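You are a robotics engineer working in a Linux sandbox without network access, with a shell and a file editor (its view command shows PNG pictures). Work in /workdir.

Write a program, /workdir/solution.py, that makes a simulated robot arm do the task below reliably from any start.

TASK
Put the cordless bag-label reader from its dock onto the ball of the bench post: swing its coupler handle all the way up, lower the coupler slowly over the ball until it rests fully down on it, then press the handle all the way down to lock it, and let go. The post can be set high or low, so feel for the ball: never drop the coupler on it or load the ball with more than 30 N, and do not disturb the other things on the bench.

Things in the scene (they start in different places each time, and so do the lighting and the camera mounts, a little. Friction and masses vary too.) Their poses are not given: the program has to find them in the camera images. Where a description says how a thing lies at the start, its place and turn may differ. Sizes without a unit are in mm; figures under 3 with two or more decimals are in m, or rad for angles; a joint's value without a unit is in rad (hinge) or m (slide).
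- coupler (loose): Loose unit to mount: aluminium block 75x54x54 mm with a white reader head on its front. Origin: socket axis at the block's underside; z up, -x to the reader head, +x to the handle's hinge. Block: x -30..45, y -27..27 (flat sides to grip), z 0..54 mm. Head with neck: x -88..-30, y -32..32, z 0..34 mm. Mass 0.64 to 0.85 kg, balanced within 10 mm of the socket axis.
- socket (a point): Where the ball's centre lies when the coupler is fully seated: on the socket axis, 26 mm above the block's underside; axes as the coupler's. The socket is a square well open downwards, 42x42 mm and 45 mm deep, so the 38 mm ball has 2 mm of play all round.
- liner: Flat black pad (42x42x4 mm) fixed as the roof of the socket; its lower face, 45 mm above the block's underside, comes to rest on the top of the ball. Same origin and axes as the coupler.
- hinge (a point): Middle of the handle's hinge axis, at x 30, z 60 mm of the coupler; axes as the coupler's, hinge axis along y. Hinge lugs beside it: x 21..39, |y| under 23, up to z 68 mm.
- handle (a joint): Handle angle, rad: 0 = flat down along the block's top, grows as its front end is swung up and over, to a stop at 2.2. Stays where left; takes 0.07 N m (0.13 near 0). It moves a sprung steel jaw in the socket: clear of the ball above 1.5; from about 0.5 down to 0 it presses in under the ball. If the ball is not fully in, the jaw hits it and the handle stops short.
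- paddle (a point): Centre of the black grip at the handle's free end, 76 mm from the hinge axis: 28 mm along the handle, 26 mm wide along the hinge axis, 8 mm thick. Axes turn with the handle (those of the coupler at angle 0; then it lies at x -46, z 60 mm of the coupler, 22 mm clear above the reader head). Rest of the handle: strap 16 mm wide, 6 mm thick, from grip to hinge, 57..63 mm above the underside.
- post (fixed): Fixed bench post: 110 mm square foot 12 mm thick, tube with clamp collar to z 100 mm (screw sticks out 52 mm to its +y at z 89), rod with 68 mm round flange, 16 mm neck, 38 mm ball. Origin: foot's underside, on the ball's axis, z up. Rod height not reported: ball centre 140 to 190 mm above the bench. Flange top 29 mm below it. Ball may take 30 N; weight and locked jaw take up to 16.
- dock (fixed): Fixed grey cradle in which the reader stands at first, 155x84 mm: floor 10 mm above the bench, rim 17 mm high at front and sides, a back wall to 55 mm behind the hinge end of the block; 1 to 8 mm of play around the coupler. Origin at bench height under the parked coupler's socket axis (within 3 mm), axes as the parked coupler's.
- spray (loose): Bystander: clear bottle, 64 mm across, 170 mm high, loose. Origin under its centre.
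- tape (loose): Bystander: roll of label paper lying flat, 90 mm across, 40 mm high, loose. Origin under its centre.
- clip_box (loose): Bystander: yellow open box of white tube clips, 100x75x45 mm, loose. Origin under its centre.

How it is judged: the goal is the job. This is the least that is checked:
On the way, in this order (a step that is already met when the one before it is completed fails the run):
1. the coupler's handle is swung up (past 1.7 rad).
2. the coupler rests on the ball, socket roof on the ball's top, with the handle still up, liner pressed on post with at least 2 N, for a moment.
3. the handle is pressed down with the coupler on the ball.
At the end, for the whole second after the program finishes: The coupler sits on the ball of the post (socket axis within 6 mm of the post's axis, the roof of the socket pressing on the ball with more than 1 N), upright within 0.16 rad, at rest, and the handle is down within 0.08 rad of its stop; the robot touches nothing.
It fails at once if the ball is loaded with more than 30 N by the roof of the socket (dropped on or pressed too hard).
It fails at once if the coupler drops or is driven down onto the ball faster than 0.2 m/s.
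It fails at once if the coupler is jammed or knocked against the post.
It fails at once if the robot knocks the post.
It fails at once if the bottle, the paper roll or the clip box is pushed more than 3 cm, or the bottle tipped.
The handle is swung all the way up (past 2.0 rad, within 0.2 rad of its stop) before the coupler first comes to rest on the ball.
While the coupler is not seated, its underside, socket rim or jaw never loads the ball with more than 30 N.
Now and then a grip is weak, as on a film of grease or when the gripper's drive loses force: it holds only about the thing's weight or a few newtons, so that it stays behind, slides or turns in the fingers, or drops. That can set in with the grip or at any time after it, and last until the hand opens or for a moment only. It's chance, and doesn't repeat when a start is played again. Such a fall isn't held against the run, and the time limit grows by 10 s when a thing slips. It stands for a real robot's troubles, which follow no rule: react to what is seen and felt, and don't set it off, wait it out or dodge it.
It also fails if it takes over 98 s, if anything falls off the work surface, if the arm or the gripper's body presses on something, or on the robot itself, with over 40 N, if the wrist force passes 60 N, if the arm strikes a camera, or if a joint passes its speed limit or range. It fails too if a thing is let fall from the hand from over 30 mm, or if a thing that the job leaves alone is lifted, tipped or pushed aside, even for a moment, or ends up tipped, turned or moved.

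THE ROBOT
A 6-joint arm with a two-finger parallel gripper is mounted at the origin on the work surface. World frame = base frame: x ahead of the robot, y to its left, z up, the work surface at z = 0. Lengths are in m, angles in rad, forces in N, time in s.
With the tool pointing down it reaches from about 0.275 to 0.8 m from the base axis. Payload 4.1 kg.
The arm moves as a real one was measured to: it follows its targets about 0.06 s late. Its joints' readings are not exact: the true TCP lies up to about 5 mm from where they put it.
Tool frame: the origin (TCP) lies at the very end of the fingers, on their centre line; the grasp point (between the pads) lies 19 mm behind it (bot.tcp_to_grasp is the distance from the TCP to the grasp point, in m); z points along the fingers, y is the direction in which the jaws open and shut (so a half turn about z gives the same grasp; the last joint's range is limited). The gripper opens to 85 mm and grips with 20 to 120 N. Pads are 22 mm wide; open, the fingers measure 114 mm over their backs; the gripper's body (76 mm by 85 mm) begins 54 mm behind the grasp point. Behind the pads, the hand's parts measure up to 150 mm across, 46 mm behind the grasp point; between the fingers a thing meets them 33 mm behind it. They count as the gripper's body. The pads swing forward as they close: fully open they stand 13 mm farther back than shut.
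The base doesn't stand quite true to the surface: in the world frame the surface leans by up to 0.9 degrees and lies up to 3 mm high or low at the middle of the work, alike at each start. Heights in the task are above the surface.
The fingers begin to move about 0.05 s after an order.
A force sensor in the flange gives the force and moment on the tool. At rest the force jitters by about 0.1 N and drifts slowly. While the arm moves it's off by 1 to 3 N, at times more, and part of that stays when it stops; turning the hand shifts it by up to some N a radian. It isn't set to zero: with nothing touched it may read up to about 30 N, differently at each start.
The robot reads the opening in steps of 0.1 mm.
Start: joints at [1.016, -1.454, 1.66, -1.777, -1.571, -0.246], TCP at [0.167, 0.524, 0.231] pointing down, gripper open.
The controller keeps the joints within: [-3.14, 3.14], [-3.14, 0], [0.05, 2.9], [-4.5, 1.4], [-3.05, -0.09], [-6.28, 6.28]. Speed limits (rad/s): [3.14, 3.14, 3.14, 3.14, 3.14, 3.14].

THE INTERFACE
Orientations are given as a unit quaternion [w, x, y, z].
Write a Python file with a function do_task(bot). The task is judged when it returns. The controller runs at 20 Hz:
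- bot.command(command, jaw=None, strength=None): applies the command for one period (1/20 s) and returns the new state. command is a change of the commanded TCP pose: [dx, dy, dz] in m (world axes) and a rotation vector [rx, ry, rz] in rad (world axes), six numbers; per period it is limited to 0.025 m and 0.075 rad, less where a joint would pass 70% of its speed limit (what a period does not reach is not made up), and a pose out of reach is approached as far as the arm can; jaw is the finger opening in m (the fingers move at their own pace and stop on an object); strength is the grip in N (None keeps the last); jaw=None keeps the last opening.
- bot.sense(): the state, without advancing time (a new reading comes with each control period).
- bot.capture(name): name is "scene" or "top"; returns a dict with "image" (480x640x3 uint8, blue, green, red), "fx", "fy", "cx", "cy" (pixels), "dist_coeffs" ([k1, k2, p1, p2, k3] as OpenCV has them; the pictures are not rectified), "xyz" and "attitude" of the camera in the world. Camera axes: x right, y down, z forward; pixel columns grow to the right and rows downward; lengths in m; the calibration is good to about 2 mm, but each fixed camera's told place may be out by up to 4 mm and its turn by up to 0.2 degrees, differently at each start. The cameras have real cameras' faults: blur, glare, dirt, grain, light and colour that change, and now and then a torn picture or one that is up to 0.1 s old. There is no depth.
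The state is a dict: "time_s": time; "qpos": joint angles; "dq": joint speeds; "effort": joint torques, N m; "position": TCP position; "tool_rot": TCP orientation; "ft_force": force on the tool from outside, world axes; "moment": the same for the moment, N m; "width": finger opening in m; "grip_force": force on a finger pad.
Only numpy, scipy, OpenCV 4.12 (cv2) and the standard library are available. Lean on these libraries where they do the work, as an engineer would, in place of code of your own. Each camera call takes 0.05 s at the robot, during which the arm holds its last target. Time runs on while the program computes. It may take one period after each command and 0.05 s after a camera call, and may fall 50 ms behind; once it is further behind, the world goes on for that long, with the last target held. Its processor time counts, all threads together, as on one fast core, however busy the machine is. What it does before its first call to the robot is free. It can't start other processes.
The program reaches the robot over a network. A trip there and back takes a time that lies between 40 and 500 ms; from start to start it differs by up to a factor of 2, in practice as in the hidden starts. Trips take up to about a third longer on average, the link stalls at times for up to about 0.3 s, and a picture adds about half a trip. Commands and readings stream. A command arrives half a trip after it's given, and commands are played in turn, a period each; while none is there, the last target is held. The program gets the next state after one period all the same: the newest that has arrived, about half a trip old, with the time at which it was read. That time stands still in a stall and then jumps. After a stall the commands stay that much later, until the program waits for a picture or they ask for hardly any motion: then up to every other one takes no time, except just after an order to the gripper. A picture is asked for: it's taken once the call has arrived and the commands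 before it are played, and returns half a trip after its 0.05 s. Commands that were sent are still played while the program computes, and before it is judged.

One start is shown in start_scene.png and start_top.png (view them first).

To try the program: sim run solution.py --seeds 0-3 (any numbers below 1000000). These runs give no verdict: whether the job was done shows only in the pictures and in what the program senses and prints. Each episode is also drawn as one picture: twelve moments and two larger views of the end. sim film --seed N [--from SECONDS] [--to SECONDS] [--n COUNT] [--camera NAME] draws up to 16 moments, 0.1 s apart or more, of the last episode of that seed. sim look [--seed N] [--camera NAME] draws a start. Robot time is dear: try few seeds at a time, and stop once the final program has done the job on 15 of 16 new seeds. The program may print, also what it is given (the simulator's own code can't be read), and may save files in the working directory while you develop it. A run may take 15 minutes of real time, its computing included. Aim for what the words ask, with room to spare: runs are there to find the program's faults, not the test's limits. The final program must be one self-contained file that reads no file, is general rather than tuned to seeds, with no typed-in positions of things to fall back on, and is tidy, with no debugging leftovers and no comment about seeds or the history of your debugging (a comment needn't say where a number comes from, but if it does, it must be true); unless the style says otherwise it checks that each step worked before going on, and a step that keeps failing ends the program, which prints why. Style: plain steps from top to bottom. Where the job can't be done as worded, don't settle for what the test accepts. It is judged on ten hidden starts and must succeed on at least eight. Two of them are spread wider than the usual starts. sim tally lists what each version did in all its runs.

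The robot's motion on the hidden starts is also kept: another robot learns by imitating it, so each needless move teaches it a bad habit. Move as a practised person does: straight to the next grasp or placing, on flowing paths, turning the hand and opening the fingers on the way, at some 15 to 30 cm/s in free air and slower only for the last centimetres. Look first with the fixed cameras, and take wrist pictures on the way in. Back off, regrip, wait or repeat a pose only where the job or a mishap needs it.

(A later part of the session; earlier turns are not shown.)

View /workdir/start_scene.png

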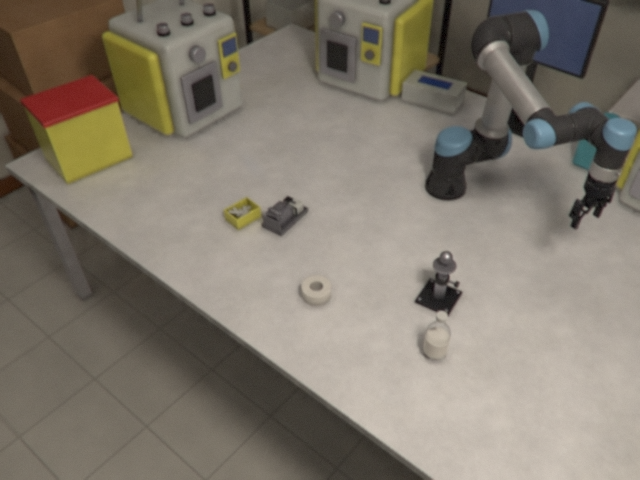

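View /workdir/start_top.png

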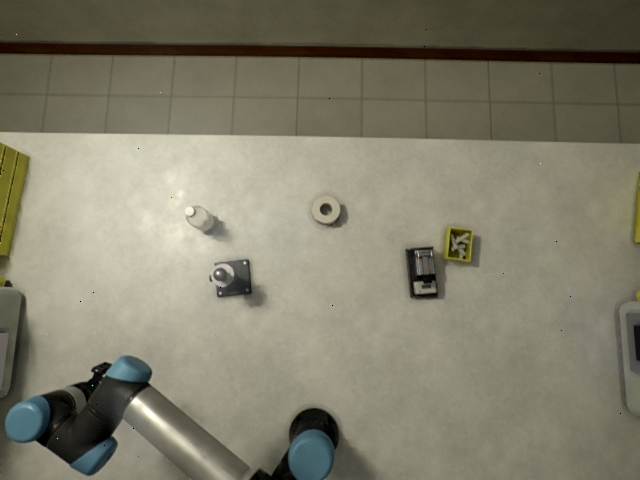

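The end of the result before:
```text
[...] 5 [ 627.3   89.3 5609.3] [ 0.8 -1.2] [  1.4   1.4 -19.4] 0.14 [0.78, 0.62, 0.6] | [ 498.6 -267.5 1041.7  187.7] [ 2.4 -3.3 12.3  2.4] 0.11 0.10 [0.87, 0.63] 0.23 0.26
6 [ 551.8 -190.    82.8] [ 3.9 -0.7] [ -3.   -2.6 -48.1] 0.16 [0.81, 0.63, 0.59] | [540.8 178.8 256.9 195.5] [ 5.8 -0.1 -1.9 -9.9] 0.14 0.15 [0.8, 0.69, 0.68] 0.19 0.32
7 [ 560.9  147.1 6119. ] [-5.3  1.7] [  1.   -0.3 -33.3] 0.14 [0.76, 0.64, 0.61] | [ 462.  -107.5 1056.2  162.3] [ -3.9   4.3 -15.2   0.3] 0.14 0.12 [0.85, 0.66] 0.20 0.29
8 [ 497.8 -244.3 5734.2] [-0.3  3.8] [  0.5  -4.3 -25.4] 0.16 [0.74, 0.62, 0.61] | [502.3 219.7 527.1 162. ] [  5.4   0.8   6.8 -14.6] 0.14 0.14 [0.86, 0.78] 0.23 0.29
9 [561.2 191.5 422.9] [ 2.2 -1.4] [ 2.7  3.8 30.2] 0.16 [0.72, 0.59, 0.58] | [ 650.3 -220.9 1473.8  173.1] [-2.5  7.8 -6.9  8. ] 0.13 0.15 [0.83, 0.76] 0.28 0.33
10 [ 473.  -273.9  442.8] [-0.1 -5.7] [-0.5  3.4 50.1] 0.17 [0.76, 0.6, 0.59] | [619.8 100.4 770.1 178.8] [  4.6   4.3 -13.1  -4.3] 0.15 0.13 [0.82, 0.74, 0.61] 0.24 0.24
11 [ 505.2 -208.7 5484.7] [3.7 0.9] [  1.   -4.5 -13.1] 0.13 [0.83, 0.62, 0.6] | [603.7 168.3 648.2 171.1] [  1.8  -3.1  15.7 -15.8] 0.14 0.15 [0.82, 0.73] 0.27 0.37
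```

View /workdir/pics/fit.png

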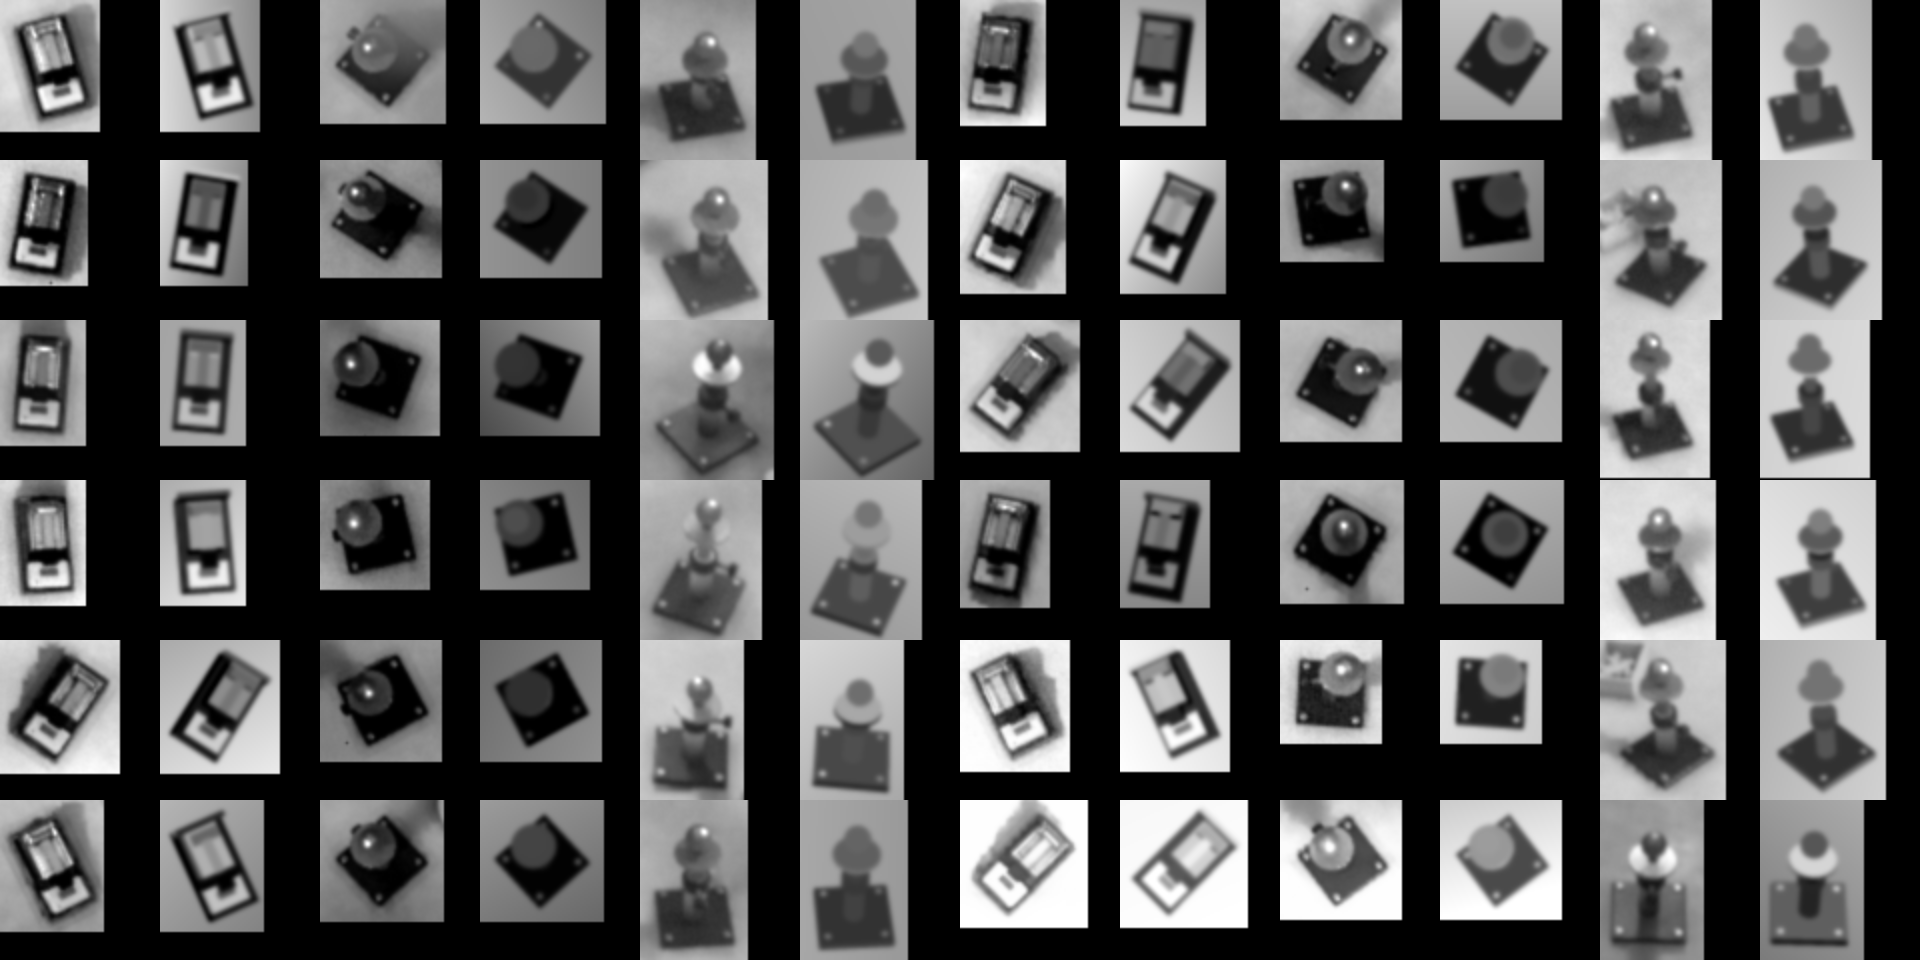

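```bash
cd /workdir; cat > mot.py <<'E'

DT = 0.05
LOG=[]
class Arm:
    def __init__(self, bot):
        self.bot = bot
        self.state = bot.sense()
        self.goal = np.array(self.state["position"], float)
        x = Rotation.from_quat(np.roll(self.state["tool_rot"], -1)).apply([1, 0, 0])
        self.yaw = np.arctan2(x[1], x[0]); self.tag=''; self.jaw=.085

    def step(self, move=np.zeros(3), turn=0.0, jaw=None, strength=None):
        self.state = s = self.bot.command([*move, 0, 0, turn], jaw, strength)
        self.goal = self.goal + move
        self.yaw += turn
        if jaw is not None: self.jaw=jaw
        LOG.append((self.tag,s['time_s'],self.goal.copy(),self.yaw,self.jaw,s))

    def hold(self,t,**k):
        for _ in range(round(t/DT)): self.step(**k)

    def glide(self, points, yaw=None, speed=0.3, overlap=0.4, jaw=None):
        legs = np.diff([self.goal, *points], axis=0)
        spans = np.maximum(1.5 * np.linalg.norm(legs, axis=1) / speed, 0.5)
        starts = np.concatenate([[0], np.cumsum(spans[:-1] - np.minimum(overlap, spans[:-1]/2))])
        t = np.arange(0, (starts + spans).max() + DT, DT)
        u = np.clip((t[:, None] - starts) / spans, 0, 1)
        u = u * u * (3 - 2 * u)
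        turn = 0 if yaw is None else yaw - self.yaw
        for du in np.diff(u, axis=0):
            self.step(du @ legs, du[0] * turn, jaw)
def look(bot):
    top=View([bot.capture('top') for _ in range(3)]); sc=View([bot.capture('scene') for _ in range(1)])
    r=find_reader(top)[0]; o=find_post(top,sc,r); q,q2=o[0],o[3]
    r[2]=(r[2]+np.pi)%(2*np.pi)-np.pi
    print(r,q,q2); return r,q,q2
def dump(frame,org,f0,tags):
    for tag,t,g,yaw,jaw,s in LOG:
        if tag in tags: print(tag,'%.2f'%t,((g-org)@frame*1e3).round(1),((s['position']-org)@frame*1e3).round(1),((s['ft_force']-f0[0])@frame).round(1),((s['moment']-f0[1])@frame).round(2),'%.1f %.1f %.1f'%(jaw*1e3,s['width']*1e3,s['grip_force']))
E
cat > e1.py <<'E'
def do_task(bot):
    np.set_printoptions(suppress=True,linewidth=170)
    r,q,q2=look(bot); a=Arm(bot); F=rot_z(r[2]); org=np.array([*(r[:2]+0.35*(q2-q)[:2]),0.010])
    at=lambda x,y,z: org+F@np.array([x,y,z])*MM
    p=at(-54,0,49)
    a.glide([[p[0],p[1],0.25],p],r[2],jaw=0.05); a.hold(0.5); f0=a.state['ft_force'],a.state['moment']
    a.tag='c'
    for w in np.arange(40,22,-0.5): a.step(jaw=w*MM,strength=20); a.step()
    a.hold(.3); a.tag='s'
    u=np.linspace(0,1,60); u=u*u*(3-2*u)
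    for th in u*2.2: a.step(at(30-82*np.cos(th)-2,0,49+82*np.sin(th))-a.goal)
    a.hold(.4); a.hold(.6,jaw=.06)
    a.tag=''
    a.glide([a.goal+[0,0,.08],[0.3,0.35,.25]]); a.hold(.3)
    import pickle; pickle.dump([(n,bot.capture(n)) for n in ('top','scene')],open('/workdir/after.pkl','wb'))
    dump(F,org,f0,('c','s'))
E
cat vis.py mot.py e1.py > x.py; sim run x.py --seeds 4
```

```text
seed 4: ran (18.81 s, 0.21 s of it while the program computed)
  peaks (forces smoothed over 0.04 s; joint_speed as a share of its limit): {'wrist_N': 26.65, 'joint_speed': 0.25}
  printed:
    [ 0.59569669 -0.08453037 -0.07800447  0.59925121 -0.08585509] [0.5365751  0.28737139 1.25020277 0.18124517] [0.53494537 0.28879921 1.25208423 0.17979026]
    c 5.70 [-54.  -0.  49.] [-54.   0.  49.] [-0.3 -0.1  0.3] [-0.01  0.01 -0.  ] 40.0 50.0 0.0
    c 5.75 [-54.  -0.  49.] [-54.  -0.  49.] [-0.3  0.   0. ] [-0.    0.03  0.01] 40.0 50.0 0.0
    c 5.80 [-54.  -0.  49.] [-54.  -0.  49.] [-0.3 -0.2  0.1] [-0.02 -0.01  0.01] 39.5 50.0 0.0
    c 5.85 [-54.  -0.  49.] [-54.  -0.  49.] [-0.4  0.1  0.3] [0.01 0.01 0.01] 39.5 48.5 0.0
    c 5.89 [-54.  -0.  49.] [-54.   0.  49.] [-0.3 -0.  -0.4] [-0.01  0.02  0.02] 39.0 42.9 0.0
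    c 5.95 [-54.  -0.  49.] [-54.  -0.  49.] [-0.5  0.   0.2] [-0.02  0.02  0.01] 39.0 39.7 0.0
    c 5.99 [-54.  -0.  49.] [-54.   0.  49.] [-0.4 -0.1  0.2] [-0.    0.01  0.02] 38.5 39.5 0.0
    c 6.04 [-54.  -0.  49.] [-54.  -0.  49.] [-0.2  0.   0.3] [-0.    0.01 -0.  ] 38.5 39.2 0.0
    c 6.10 [-54.  -0.  49.] [-54.  -0.  49.] [-0.4  0.3  0.1] [-0.01  0.03  0.02] 38.0 39.1 0.0
    c 6.15 [-54.  -0.  49.] [-54.  -0.  49.] [-0.2  0.2  0.1] [-0.01  0.    0.01] 38.0 38.6 0.0
    c 6.20 [-54.  -0.  49.] [-54.  -0.  49.] [-0.2  0.1  0.3] [-0.02  0.02  0.  ] 37.5 38.5 0.0
    c 6.25 [-54.  -0.  49.] [-54.  -0.  49.] [-0.4 -0.3  0.1] [-0.01  0.03  0.  ] 37.5 38.2 0.0
    c 6.29 [-54.  -0.  49.] [-54.  -0.  49.] [-0.4 -0.   0.2] [0.01 0.01 0.02] 37.0 38.0 0.0
    c 6.35 [-54.  -0.  49.] [-54.  -0.  49.] [-0.4 -0.2  0.1] [-0.02  0.    0.02] 37.0 37.6 0.0
    c 6.40 [-54.  -0.  49.] [-54.  -0.  49.] [-0.3 -0.2  0.5] [-0.01  0.03  0.01] 36.5 37.4 0.0
    c 6.45 [-54.  -0.  49.] [-54.  -0.  49.] [-0.1  0.1  0.2] [-0.01  0.    0.02] 36.5 37.1 0.0
    c 6.50 [-54.  -0.  49.] [-54.   0.  49.] [-0.3  0.1  0.1] [-0.    0.01  0.01] 36.0 37.0 0.0
    c 6.55 [-54.  -0.  49.] [-54.  -0.  49.] [-0.3 -0.3  0. ] [0.   0.02 0.02] 36.0 36.7 0.0
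    c 6.60 [-54.  -0.  49.] [-54.  -0.  49.] [-0.2  0.2  0.4] [-0.    0.02  0.  ] 35.5 36.6 0.0
    c 6.63 [-54.  -0.  49.] [-54.  -0.  49.] [-0.5 -0.3  0.3] [-0.01  0.01  0.01] 35.5 36.6 0.0
    c 6.69 [-54.  -0.  49.] [-54.  -0.  49.] [-0.2  0.1  0.2] [-0.01  0.04  0.03] 35.0 36.0 0.0
    c 6.75 [-54.  -0.  49.] [-54.  -0.  49.] [-0.3  0.  -0. ] [-0.    0.01  0.02] 35.0 35.7 0.0
    c 6.79 [-54.  -0.  49.] [-54.  -0.  49.] [-0.5 -0.2  0.3] [-0.    0.03  0.02] 34.5 35.5 0.0
    c 6.85 [-54.  -0.  49.] [-54.  -0.  49.] [-0.4  0.   0.2] [-0.    0.03  0.03] 34.5 35.2 0.0
    c 6.90 [-54.  -0.  49.] [-54.  -0.  49.] [-0.1  0.1  0.1] [-0.01  0.01  0.01] 34.0 35.1 0.0
    c 6.95 [-54.  -0.  49.] [-54.   0.  49.] [-0.2 -0.1  0.2] [-0.02  0.02  0.02] 34.0 34.6 0.0
    c 7.00 [-54.  -0.  49.] [-54.   0.  49.] [-0.4 -0.2 -0. ] [0.   0.01 0.  ] 33.5 34.5 0.0
    c 7.05 [-54.  -0.  49.] [-54.  -0.  49.] [-0.4  0.1  0.4] [-0.    0.01 -0.  ] 33.5 34.2 0.0
    c 7.10 [-54.  -0.  49.] [-54.  -0.  49.] [-0.3 -0.3  0.5] [-0.01  0.03  0.01] 33.0 34.0 0.0
    c 7.15 [-54.  -0.  49.] [-54.  -0.  49.] [-0.2 -0.2  0.5] [0.01 0.   0.  ] 33.0 33.6 0.0
    c 7.20 [-54.  -0.  49.] [-54.  -0.  49.] [-0.2 -0.2  0.4] [-0.01  0.02  0.02] 32.5 33.4 0.0
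    c 7.25 [-54.  -0.  49.] [-54.  -0.  49.] [-0.3 -0.   0.3] [-0.    0.02  0.02] 32.5 33.2 0.0
    c 7.29 [-54.  -0.  49.] [-54.  -0.  49.] [-0.3 -0.3  0.2] [-0.    0.02  0.01] 32.0 33.0 0.0
    c 7.34 [-54.  -0.  49.] [-54.  -0.  49.] [-0.3  0.2  0.5] [-0.01  0.02  0.01] 32.0 32.9 0.0
    c 7.39 [-54.  -0.  49.] [-54.   0.  49.] [-0.2 -0.2  0. ] [-0.    0.02  0.02] 31.5 32.6 0.0
    c 7.44 [-54.  -0.  49.] [-54.  -0.  49.] [-0.3 -0.3 -0. ] [-0.01  0.    0.02] 31.5 32.3 0.0
    c 7.49 [-54.  -0.  49.] [-54.   0.  49.] [-0.2 -0.1  0. ] [-0.01  0.02  0.  ] 31.0 32.0 0.0
    c 7.55 [-54.  -0.  49.] [-54.  -0.  49.] [-0.3 -0.1  0.3] [-0.01  0.03 -0.  ] 31.0 31.7 0.0
    c 7.60 [-54.  -0.  49.] [-54.  -0.  49.] [-0.1 -0.1  0.2] [-0.02  0.01  0.02] 30.5 31.5 0.0
    c 7.63 [-54.  -0.  49.] [-54.  -0.  49.] [-0.5 -0.3  0. ] [-0.01  0.01  0.03] 30.5 31.5 0.0
    c 7.70 [-54.  -0.  49.] [-54.  -0.  49.] [-0.2 -0.   0.2] [-0.01  0.01  0.01] 30.0 30.9 0.0
    c 7.74 [-54.  -0.  49.] [-54.  -0.  49.] [-0.2 -0.2  0.1] [-0.01  0.02  0.01] 30.0 30.8 0.0
    c 7.80 [-54.  -0.  49.] [-54.  -0.  49.] [-0.3  0.2  0.4] [-0.    0.01  0.  ] 29.5 30.5 0.0
    c 7.85 [-54.  -0.  49.] [-54.  -0.  49.] [-0.2 -0.   0.3] [0.   0.03 0.  ] 29.5 30.2 0.0
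    c 7.90 [-54.  -0.  49.] [-54.  -0.  49.] [-0.1  0.1  0.1] [-0.02  0.01  0.03] 29.0 30.0 0.0
    c 7.95 [-54.  -0.  49.] [-54.  -0.  49.] [-0.3  0.1  0.1] [-0.08  0.02  0.01] 29.0 29.6 0.2
    c 7.99 [-54.  -0.  49.] [-54.   -0.1  49. ] [-0.5 -0.5  0.3] [-0.18  0.04  0.01] 28.5 29.5 0.3
    c 8.05 [-54.  -0.  49.] [-54.   -0.1  49. ] [-0.4 -1.3  0.6] [-0.33  0.13  0.01] 28.5 29.2 0.6
    c 8.09 [-54.  -0.  49.] [-54.   -0.1  49. ] [-0.7 -1.   0.5] [-0.28  0.1  -0.01] 28.0 29.0 0.5
    c 8.15 [-54.  -0.  49.] [-54.   -0.1  49. ] [-1.  -1.2  0.9] [-0.31  0.14 -0.  ] 28.0 28.7 0.5
    c 8.20 [-54.  -0.  49.] [-54.   -0.1  49. ] [-0.6 -1.2  0.7] [-0.33  0.12 -0.  ] 27.5 28.6 0.6
    c 8.24 [-54.  -0.  49.] [-54.   -0.2  49. ] [-0.7 -2.1  0.9] [-0.54  0.17  0.  ] 27.5 28.3 1.0
    c 8.28 [-54.  -0.  49.] [-54.   -0.2  49.1] [-0.8 -1.3  1.2] [-0.35  0.14 -0.01] 27.0 28.0 0.7
    c 8.34 [-54.  -0.  49.] [-54.   -0.2  49.1] [-1.1 -2.3  0.9] [-0.55  0.17 -0.  ] 27.0 27.8 1.0
    c 8.40 [-54.  -0.  49.] [-54.   -0.2  49.1] [-0.7 -1.1  1. ] [-0.37  0.13 -0.02] 26.5 27.5 0.7
    c 8.45 [-54.  -0.  49.] [-54.   -0.2  49.1] [-0.7 -1.1  0.9] [-0.3   0.12 -0.02] 26.5 27.2 0.5
    c 8.50 [-54.  -0.  49.] [-54.   -0.2  49.1] [-0.9 -1.3  1. ] [-0.38  0.13 -0.  ] 26.0 27.1 0.7
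    c 8.55 [-54.  -0.  49.] [-54.   -0.2  49.1] [-0.6 -1.2  1. ] [-0.35  0.12 -0.  ] 26.0 26.6 0.5
    c 8.60 [-54.  -0.  49.] [-54.   -0.2  49.1] [-0.6 -1.6  0.9] [-0.39  0.13  0.  ] 25.5 26.5 0.7
    c 8.65 [-54.  -0.  49.] [-54.   -0.2  49.1] [-0.4 -1.4  1.1] [-0.35  0.13  0.  ] 25.5 26.2 0.6
    c 8.69 [-54.  -0.  49.] [-54.   -0.2  49.1] [-0.2 -1.3  1.1] [-0.39  0.11 -0.  ] 25.0 26.0 0.8
    c 8.75 [-54.  -0.  49.] [-54.   -0.2  49.1] [-0.8 -1.4  1.7] [-0.43  0.2   0.01] 25.0 25.8 5.2
    c 8.79 [-54.  -0.  49.] [-54.   -0.2  49.1] [-0.9 -1.7  1.5] [-0.4   0.2  -0.02] 24.5 25.6 6.7
    c 8.84 [-54.  -0.  49.] [-54.   -0.2  49.1] [-1.1 -1.6  2. ] [-0.43  0.23 -0.02] 24.5 25.5 10.8
    c 8.90 [-54.  -0.  49.] [-54.   -0.2  49.1] [-1.1 -1.4  2. ] [-0.4   0.24 -0.02] 24.0 25.3 13.3
    c 8.94 [-54.  -0.  49.] [-54.   -0.2  49.1] [-1.4 -1.2  2.3] [-0.4   0.3  -0.01] 24.0 25.2 18.0
    c 9.00 [-54.  -0.  49.] [-54.   -0.2  49.1] [-1.1 -1.6  2.2] [-0.38  0.29  0.  ] 23.5 25.0 19.5
    c 9.04 [-54.  -0.  49.] [-54.   -0.2  49.1] [-1.5 -1.5  2.4] [-0.4   0.29 -0.01] 23.5 25.0 19.5
    c 9.09 [-54.  -0.  49.] [-54.   -0.2  49.1] [-1.1 -1.4  2.4] [-0.38  0.29 -0.  ] 23.0 25.0 19.5
    c 9.15 [-54.  -0.  49.] [-54.   -0.2  49.1] [-1.3 -1.1  2.2] [-0.39  0.3  -0.01] 23.0 25.0 19.5
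    c 9.20 [-54.  -0.  49.] [-54.   -0.2  49.1] [-1.2 -1.3  2.6] [-0.38  0.28 -0.01] 22.5 25.0 19.5
    c 9.25 [-54.  -0.  49.] [-54.   -0.2  49.1] [-1.2 -1.4  2.5] [-0.4   0.29 -0.02] 22.5 25.0 19.5
    c 9.30 [-54.  -0.  49.] [-54.   -0.2  49.1] [-1.2 -1.5  2.4] [-0.39  0.3  -0.01] 22.5 25.0 19.5
    c 9.35 [-54.  -0.  49.] [-54.   -0.2  49.1] [-1.6 -1.5  2.5] [-0.39  0.31 -0.02] 22.5 25.0 19.5
    c 9.40 [-54.  -0.  49.] [-54.   -0.2  49.1] [-1.1 -1.6  2.2] [-0.39  0.27 -0.01] 22.5 25.0 19.5
    c 9.45 [-54.  -0.  49.] [-54.   -0.2  49.1] [-1.1 -1.6  2.4] [-0.39  0.29 -0.01] 22.5 25.0 19.5
    c 9.49 [-54.  -0.  49.] [-53.9  -0.2  49.2] [-1.2 -1.3  2.4] [-0.39  0.28 -0.02] 22.5 25.0 19.5
    c 9.55 [-54.  -0.  49.] [-53.9  -0.2  49.2] [-1.  -1.5  2.4] [-0.4   0.28 -0.01] 22.5 25.0 19.5
    s 9.59 [-54.  -0.  49.] [-53.9  -0.2  49.2] [-1.5 -1.5  2.2] [-0.38  0.3  -0.02] 22.5 25.0 19.5
    s 9.65 [-54.    0.   49.2] [-53.9  -0.2  49.2] [-1.3 -1.5  2.4] [-0.39  0.29 -0.02] 22.5 25.0 19.5
    s 9.70 [-54.   -0.   49.6] [-53.9  -0.2  49.2] [-1.3 -1.3  2.5] [-0.39  0.29 -0.  ] 22.5 25.0 19.5
    s 9.74 [-54.   -0.   50.4] [-54.   -0.2  49.1] [-1.2 -1.6  2.4] [-0.38  0.3  -0.  ] 22.5 25.0 19.5
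    s 9.78 [-54.    0.   51.4] [-54.   -0.2  49.2] [-0.7 -1.7  1.3] [-0.42  0.16 -0.  ] 22.5 25.0 19.6
    s 9.85 [-53.9  -0.   52.7] [-54.   -0.1  49.4] [ 0.4 -1.6 -1.3] [-0.32 -0.14 -0.02] 22.5 24.9 19.7
    s 9.90 [-53.8  -0.   54.2] [-54.   -0.1  49.9] [-0.2 -1.6 -1.3] [-0.32 -0.17 -0.05] 22.5 24.9 19.7
    s 9.95 [-53.7  -0.   56. ] [-54.   -0.1  50.7] [ 0.6 -1.8 -1.7] [-0.32 -0.18 -0.03] 22.5 24.9 19.7
    s 9.99 [-53.5  -0.   58. ] [-54.   -0.1  51.6] [ 0.7 -1.3 -1.3] [-0.29 -0.2  -0.02] 22.5 24.9 19.7
    s 10.05 [-53.2   0.   60.3] [-53.9  -0.1  53.2] [-0.4 -1.  -2.5] [-0.3  -0.2  -0.03] 22.5 24.9 19.7
    s 10.10 [-52.8  -0.   62.7] [-53.8  -0.   54.8] [ 0.8 -0.6 -2.9] [-0.24 -0.24 -0.02] 22.5 24.9 19.8
    s 10.14 [-52.4  -0.   65.4] [-53.7  -0.   56.3] [ 1.1 -0.7 -2.5] [-0.21 -0.19 -0.01] 22.5 24.9 19.8
    s 10.19 [-51.7  -0.   68.2] [-53.5  -0.   58.4] [ 0.5 -0.2 -3. ] [-0.2  -0.14 -0.01] 22.5 24.9 19.8
    s 10.25 [-51.   -0.   71.1] [-53.2  -0.   61. ] [ 0.9 -0.5 -3.7] [-0.19 -0.12  0.01] 22.5 24.9 19.8
    s 10.30 [-50.   -0.   74.2] [-52.8  -0.   63.5] [ 0.6 -0.8 -3.5] [-0.19 -0.13  0.02] 22.5 24.9 19.9
    s 10.35 [-48.9  -0.   77.4] [-52.2  -0.   66.2] [ 0.8 -0.7 -4.4] [-0.19 -0.14 -0.01] 22.5 24.9 20.0
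    s 10.40 [-47.6  -0.   80.8] [-51.6  -0.   69.1] [ 0.2 -0.4 -3.6] [-0.2 -0.1  0. ] 22.5 24.9 20.0
    s 10.45 [-46.1   0.   84.1] [-50.7  -0.   72.1] [ 0.5 -0.6 -3.8] [-0.2  -0.12 -0.  ] 22.5 24.9 20.2
    s 10.50 [-44.4  -0.   87.5] [-49.7  -0.   75.2] [ 0.2 -1.4 -4. ] [-0.22 -0.13  0.03] 22.5 24.9 20.3
    s 10.55 [-42.4  -0.   91. ] [-48.6  -0.   78.5] [ 0.4 -1.  -3.9] [-0.24 -0.09  0.  ] 22.5 24.9 20.5
    s 10.60 [-40.3   0.   94.4] [-47.2  -0.   81.8] [ 0.3 -1.3 -4.5] [-0.24 -0.04  0.02] 22.5 24.9 20.7
    s 10.65 [-37.9  -0.   97.8] [-45.6  -0.   85.2] [ 0.4 -1.7 -4.4] [-0.23 -0.08 -0.  ] 22.5 24.9 20.9
    s 10.69 [-35.3  -0.  101.2] [-44.1  -0.   88. ] [ 0.1 -1.6 -4.1] [-0.23 -0.04 -0.03] 22.5 24.9 21.1
    s 10.74 [-32.4   0.  104.4] [-42.1  -0.   91.5] [-0.6 -2.1 -4.8] [-0.27  0.1  -0.01] 22.5 24.9 21.3
    s 10.80 [-29.4  -0.  107.6] [-39.6  -0.   95.4] [ 0. -2. -4.] [-0.3   0.24 -0.  ] 22.5 24.9 21.5
    s 10.85 [-26.1  -0.  110.6] [-37.1  -0.1  98.8] [-1.1 -0.9 -4. ] [-0.34  0.34  0.  ] 22.5 24.9 21.7
    s 10.90 [-22.6  -0.  113.5] [-34.4  -0.1 102.1] [-1.9 -1.  -4.2] [-0.28  0.28 -0.01] 22.5 24.9 21.8
    s 10.95 [-19.    0.  116.2] [-31.5  -0.  105.3] [-0.  -0.8 -3.9] [-0.23  0.31 -0.03] 22.5 24.9 22.0
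    s 11.00 [-15.2  -0.  118.7] [-28.4  -0.  108.4] [-0.6 -0.3 -4.1] [-0.2   0.35  0.04] 22.5 24.9 22.0
    s 11.04 [-11.2  -0.  121. ] [-25.6   0.  110.9] [-1.5  0.1 -4. ] [-0.1   0.37  0.03] 22.5 24.9 22.0
    s 11.10 [ -7.1  -0.  123.1] [-21.5   0.  114.1] [-1.9  0.3 -4.4] [-0.03  0.42  0.02] 22.5 24.9 21.8
    s 11.14 [ -2.9  -0.  124.9] [-18.4   0.  116.3] [-0.8 -0.2 -3.9] [-0.02  0.38 -0.02] 22.5 24.9 21.6
    s 11.20 [  1.3  -0.  126.5] [-13.9   0.1 119.2] [-1.6 -0.6 -4.5] [-0.04  0.47  0.05] 22.5 24.9 21.3
    s 11.24 [  5.7   0.  127.9] [-10.6   0.1 121. ] [-2.5 -0.3 -4.2] [-0.03  0.47  0.05] 22.5 24.9 21.1
    s 11.30 [ 10.   0. 129.] [ -5.8   0.1 123.4] [-1.9 -0.3 -4.6] [-0.02  0.45 -0.05] 22.5 24.9 20.7
    s 11.35 [ 14.4   0.  129.9] [ -1.6   0.  125.2] [-4.9 -1.3 -0.8] [-0.23  1.09  0.07] 22.5 24.9 20.8
    s 11.40 [ 18.7  -0.  130.5] [  2.7  -0.1 126.9] [-5.4  0.1  2.8] [-0.03  1.47  0.11] 22.5 24.9 20.9
    s 11.45 [ 23.1   0.  130.9] [  7.1  -0.1 128.4] [-5.7  0.7  4.9] [-0.01  1.67  0.13] 22.5 24.9 21.1
    s 11.49 [ 27.3   0.  131. ] [ 10.8  -0.1 129.3] [-4.8  0.1  4.7] [0.06 1.49 0.06] 22.5 24.9 21.1
    s 11.55 [ 31.5   0.  130.9] [ 16.   -0.1 130.4] [-6.4  0.5  8. ] [0.18 1.77 0.15] 22.5 24.9 21.6
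    s 11.60 [ 35.5  -0.  130.7] [ 20.4  -0.1 131.1] [-5.8  0.8  7.9] [0.32 1.59 0.12] 22.5 24.9 21.9
    s 11.64 [ 39.4  -0.  130.2] [ 24.   -0.1 131.5] [-4.6 -1.1  8.6] [-0.26  1.56 -0.09] 22.5 24.9 22.1
    s 11.70 [ 43.2   0.  129.6] [ 29.1  -0.1 131.7] [-5.  -0.6 10.5] [-0.27  1.48 -0.06] 22.5 24.9 22.1
    s 11.75 [ 46.8  -0.  128.8] [ 33.3  -0.1 131.8] [-5.   1.  12.4] [0.26 1.49 0.12] 22.5 24.9 21.7
    s 11.80 [ 50.3  -0.  127.9] [ 37.4  -0.1 131.6] [-3.9  0.6 15.3] [ 0.01  1.31 -0.01] 22.5 24.9 20.8
    s 11.85 [ 53.5   0.  126.9] [ 41.4  -0.1 131.3] [-4.5  0.1 16.5] [ 0.22  1.24 -0.  ] 22.5 24.9 20.5
    s 11.90 [ 56.6  -0.  125.9] [ 45.2  -0.1 130.7] [-3.6 -1.1 14. ] [-0.09  0.9  -0.04] 22.5 24.9 19.4
    s 11.95 [ 59.4  -0.  124.7] [ 48.8  -0.1 130. ] [-2.5  1.5 15.7] [0.51 0.68 0.06] 22.5 24.9 18.9
    s 11.99 [ 62.1   0.  123.6] [ 51.7  -0.1 129.3] [-1.5  0.7 16.9] [0.39 0.6  0.06] 22.5 24.9 18.9
    s 12.05 [ 64.5   0.  122.4] [ 55.6  -0.1 128.3] [-0.8  0.4 20.1] [0.35 0.34 0.06] 22.5 24.7 18.5
    s 12.10 [ 66.7  -0.  121.3] [ 58.7  -0.1 127.4] [ 0.1  0.6 20.7] [ 0.33  0.15 -0.  ] 22.5 24.7 18.4
    s 12.14 [ 68.7   0.  120.2] [ 61.1  -0.1 126.6] [ 1.2  0.7 19.6] [ 0.21 -0.09 -0.04] 22.5 24.7 18.5
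    s 12.19 [ 70.4   0.  119.2] [ 63.8  -0.1 125.5] [ 1.8  1.6 21.8] [ 0.43 -0.32  0.04] 22.5 24.6 18.4
    s 12.25 [ 71.9  -0.  118.2] [ 66.6  -0.1 124.3] [ 3.   2.  20.6] [ 0.39 -0.53  0.03] 22.5 24.4 18.4
    s 12.30 [ 73.2   0.  117.4] [ 68.9  -0.1 123.4] [ 3.8  0.9 23.4] [ 0.43 -0.92  0.02] 22.5 24.4 18.3
    s 12.35 [ 74.3   0.  116.7] [ 71.   -0.1 122.7] [ 5.7  1.7 26.3] [ 0.47 -1.19  0.  ] 22.5 24.3 18.2
    s 12.40 [ 75.2   0.  116.1] [ 72.9  -0.2 121.9] [ 6.8  1.4 27.3] [ 0.5  -1.49 -0.  ] 22.5 24.3 18.1
    s 12.45 [ 75.8   0.  115.7] [ 74.3  -0.2 120.9] [ 6.2  1.2 23.8] [ 0.34 -1.47  0.01] 22.5 24.3 18.5
    s 12.50 [ 76.1   0.  115.4] [ 75.5  -0.1 120.1] [ 6.7  1.6 23.4] [ 0.6  -1.58 -0.02] 22.5 24.3 18.6
    s 12.55 [ 76.3   0.  115.3] [ 76.5  -0.1 119.5] [ 7.7  1.6 24.2] [ 0.55 -1.74 -0.01] 22.5 24.3 18.5
    s 12.60 [ 76.3   0.  115.3] [ 77.3  -0.1 119. ] [ 5.5  1.2 21.1] [ 0.11 -1.4   0.04] 22.5 24.3 18.7
    s 12.65 [ 76.3   0.  115.3] [ 77.7  -0.2 118.5] [ 5.6  1.9 20. ] [ 0.45 -1.3  -0.01] 22.5 24.3 19.0
    s 12.69 [ 76.3   0.  115.3] [ 77.8  -0.2 118.1] [ 5.9  0.4 19.7] [ 0.19 -1.38 -0.01] 22.5 24.3 19.3
    s 12.75 [ 76.3   0.  115.3] [ 77.7  -0.2 117.7] [ 4.8  0.1 17.8] [ 0.13 -1.22  0.02] 22.5 24.3 19.0
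    s 12.79 [ 76.3   0.  115.3] [ 77.7  -0.2 117.6] [ 5.2 -0.1 16.9] [ 0.12 -1.17  0.01] 22.5 24.3 18.9
    s 12.85 [ 76.3   0.  115.3] [ 77.6  -0.2 117.4] [ 4.8 -0.2 16.4] [ 0.12 -1.16 -0.01] 22.5 24.3 18.7
    s 12.90 [ 76.3   0.  115.3] [ 77.6  -0.2 117.4] [ 4.9 -0.  16.4] [ 0.12 -1.17 -0.01] 22.5 24.3 18.7
    s 12.95 [ 76.3   0.  115.3] [ 77.6  -0.2 117.4] [ 4.8 -0.1 16.1] [ 0.12 -1.18 -0.  ] 22.5 24.3 18.7
    s 13.00 [ 76.3   0.  115.3] [ 77.6  -0.2 117.4] [ 4.8 -0.1 16.5] [ 0.12 -1.15 -0.01] 60.0 24.3 18.7
    s 13.05 [ 76.3   0.  115.3] [ 77.6  -0.2 117.4] [ 4.7 -0.  16.6] [ 0.12 -1.17 -0.01] 60.0 24.3 18.7
    s 13.08 [ 76.3   0.  115.3] [ 77.6  -0.2 117.4] [ 4.8  0.2 16.2] [ 0.12 -1.18  0.01] 60.0 24.3 18.7
    s 13.14 [ 76.3   0.  115.3] [ 77.6  -0.2 117.4] [ 2.2 -1.1  4.5] [-0.2  -0.43  0.03] 60.0 24.7 1.8
    s 13.20 [ 76.3   0.  115.3] [ 76.5  -0.  115.9] [-0.1  0.3  0.1] [-0.    0.05  0.03] 60.0 32.6 0.0
    s 13.24 [ 76.3   0.  115.3] [ 76.3   0.  115.5] [-0.5  0.   0.4] [0.   0.01 0.  ] 60.0 38.8 0.0
    s 13.29 [ 76.3   0.  115.3] [ 76.2   0.  115.3] [-0.1  0.2  0.4] [-0.02  0.02  0.02] 60.0 46.2 0.0
    s 13.35 [ 76.3   0.  115.3] [ 76.3   0.  115.3] [-0.1 -0.2  0.7] [-0.01  0.    0.02] 60.0 54.8 0.0
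    s 13.40 [ 76.3   0.  115.3] [ 76.3   0.  115.3] [-0.  -0.2  0.8] [-0.    0.02  0.01] 60.0 59.8 0.0
    s 13.45 [ 76.3   0.  115.3] [ 76.3   0.  115.3] [ 0.1 -0.1  0.8] [0.01 0.02 0.03] 60.0 59.9 0.0
    s 13.50 [ 76.3   0.  115.3] [ 76.3   0.  115.3] [-0.2 -0.1  0.4] [ 0. -0.  0.] 60.0 59.9 0.0
    s 13.55 [ 76.3   0.  115.3] [ 76.3   0.  115.3] [-0.1 -0.1  0.6] [-0.    0.    0.01] 60.0 59.9 0.0
seed 4 drawn, picture: /workdir/pics/film_15_4.png
1 run
```

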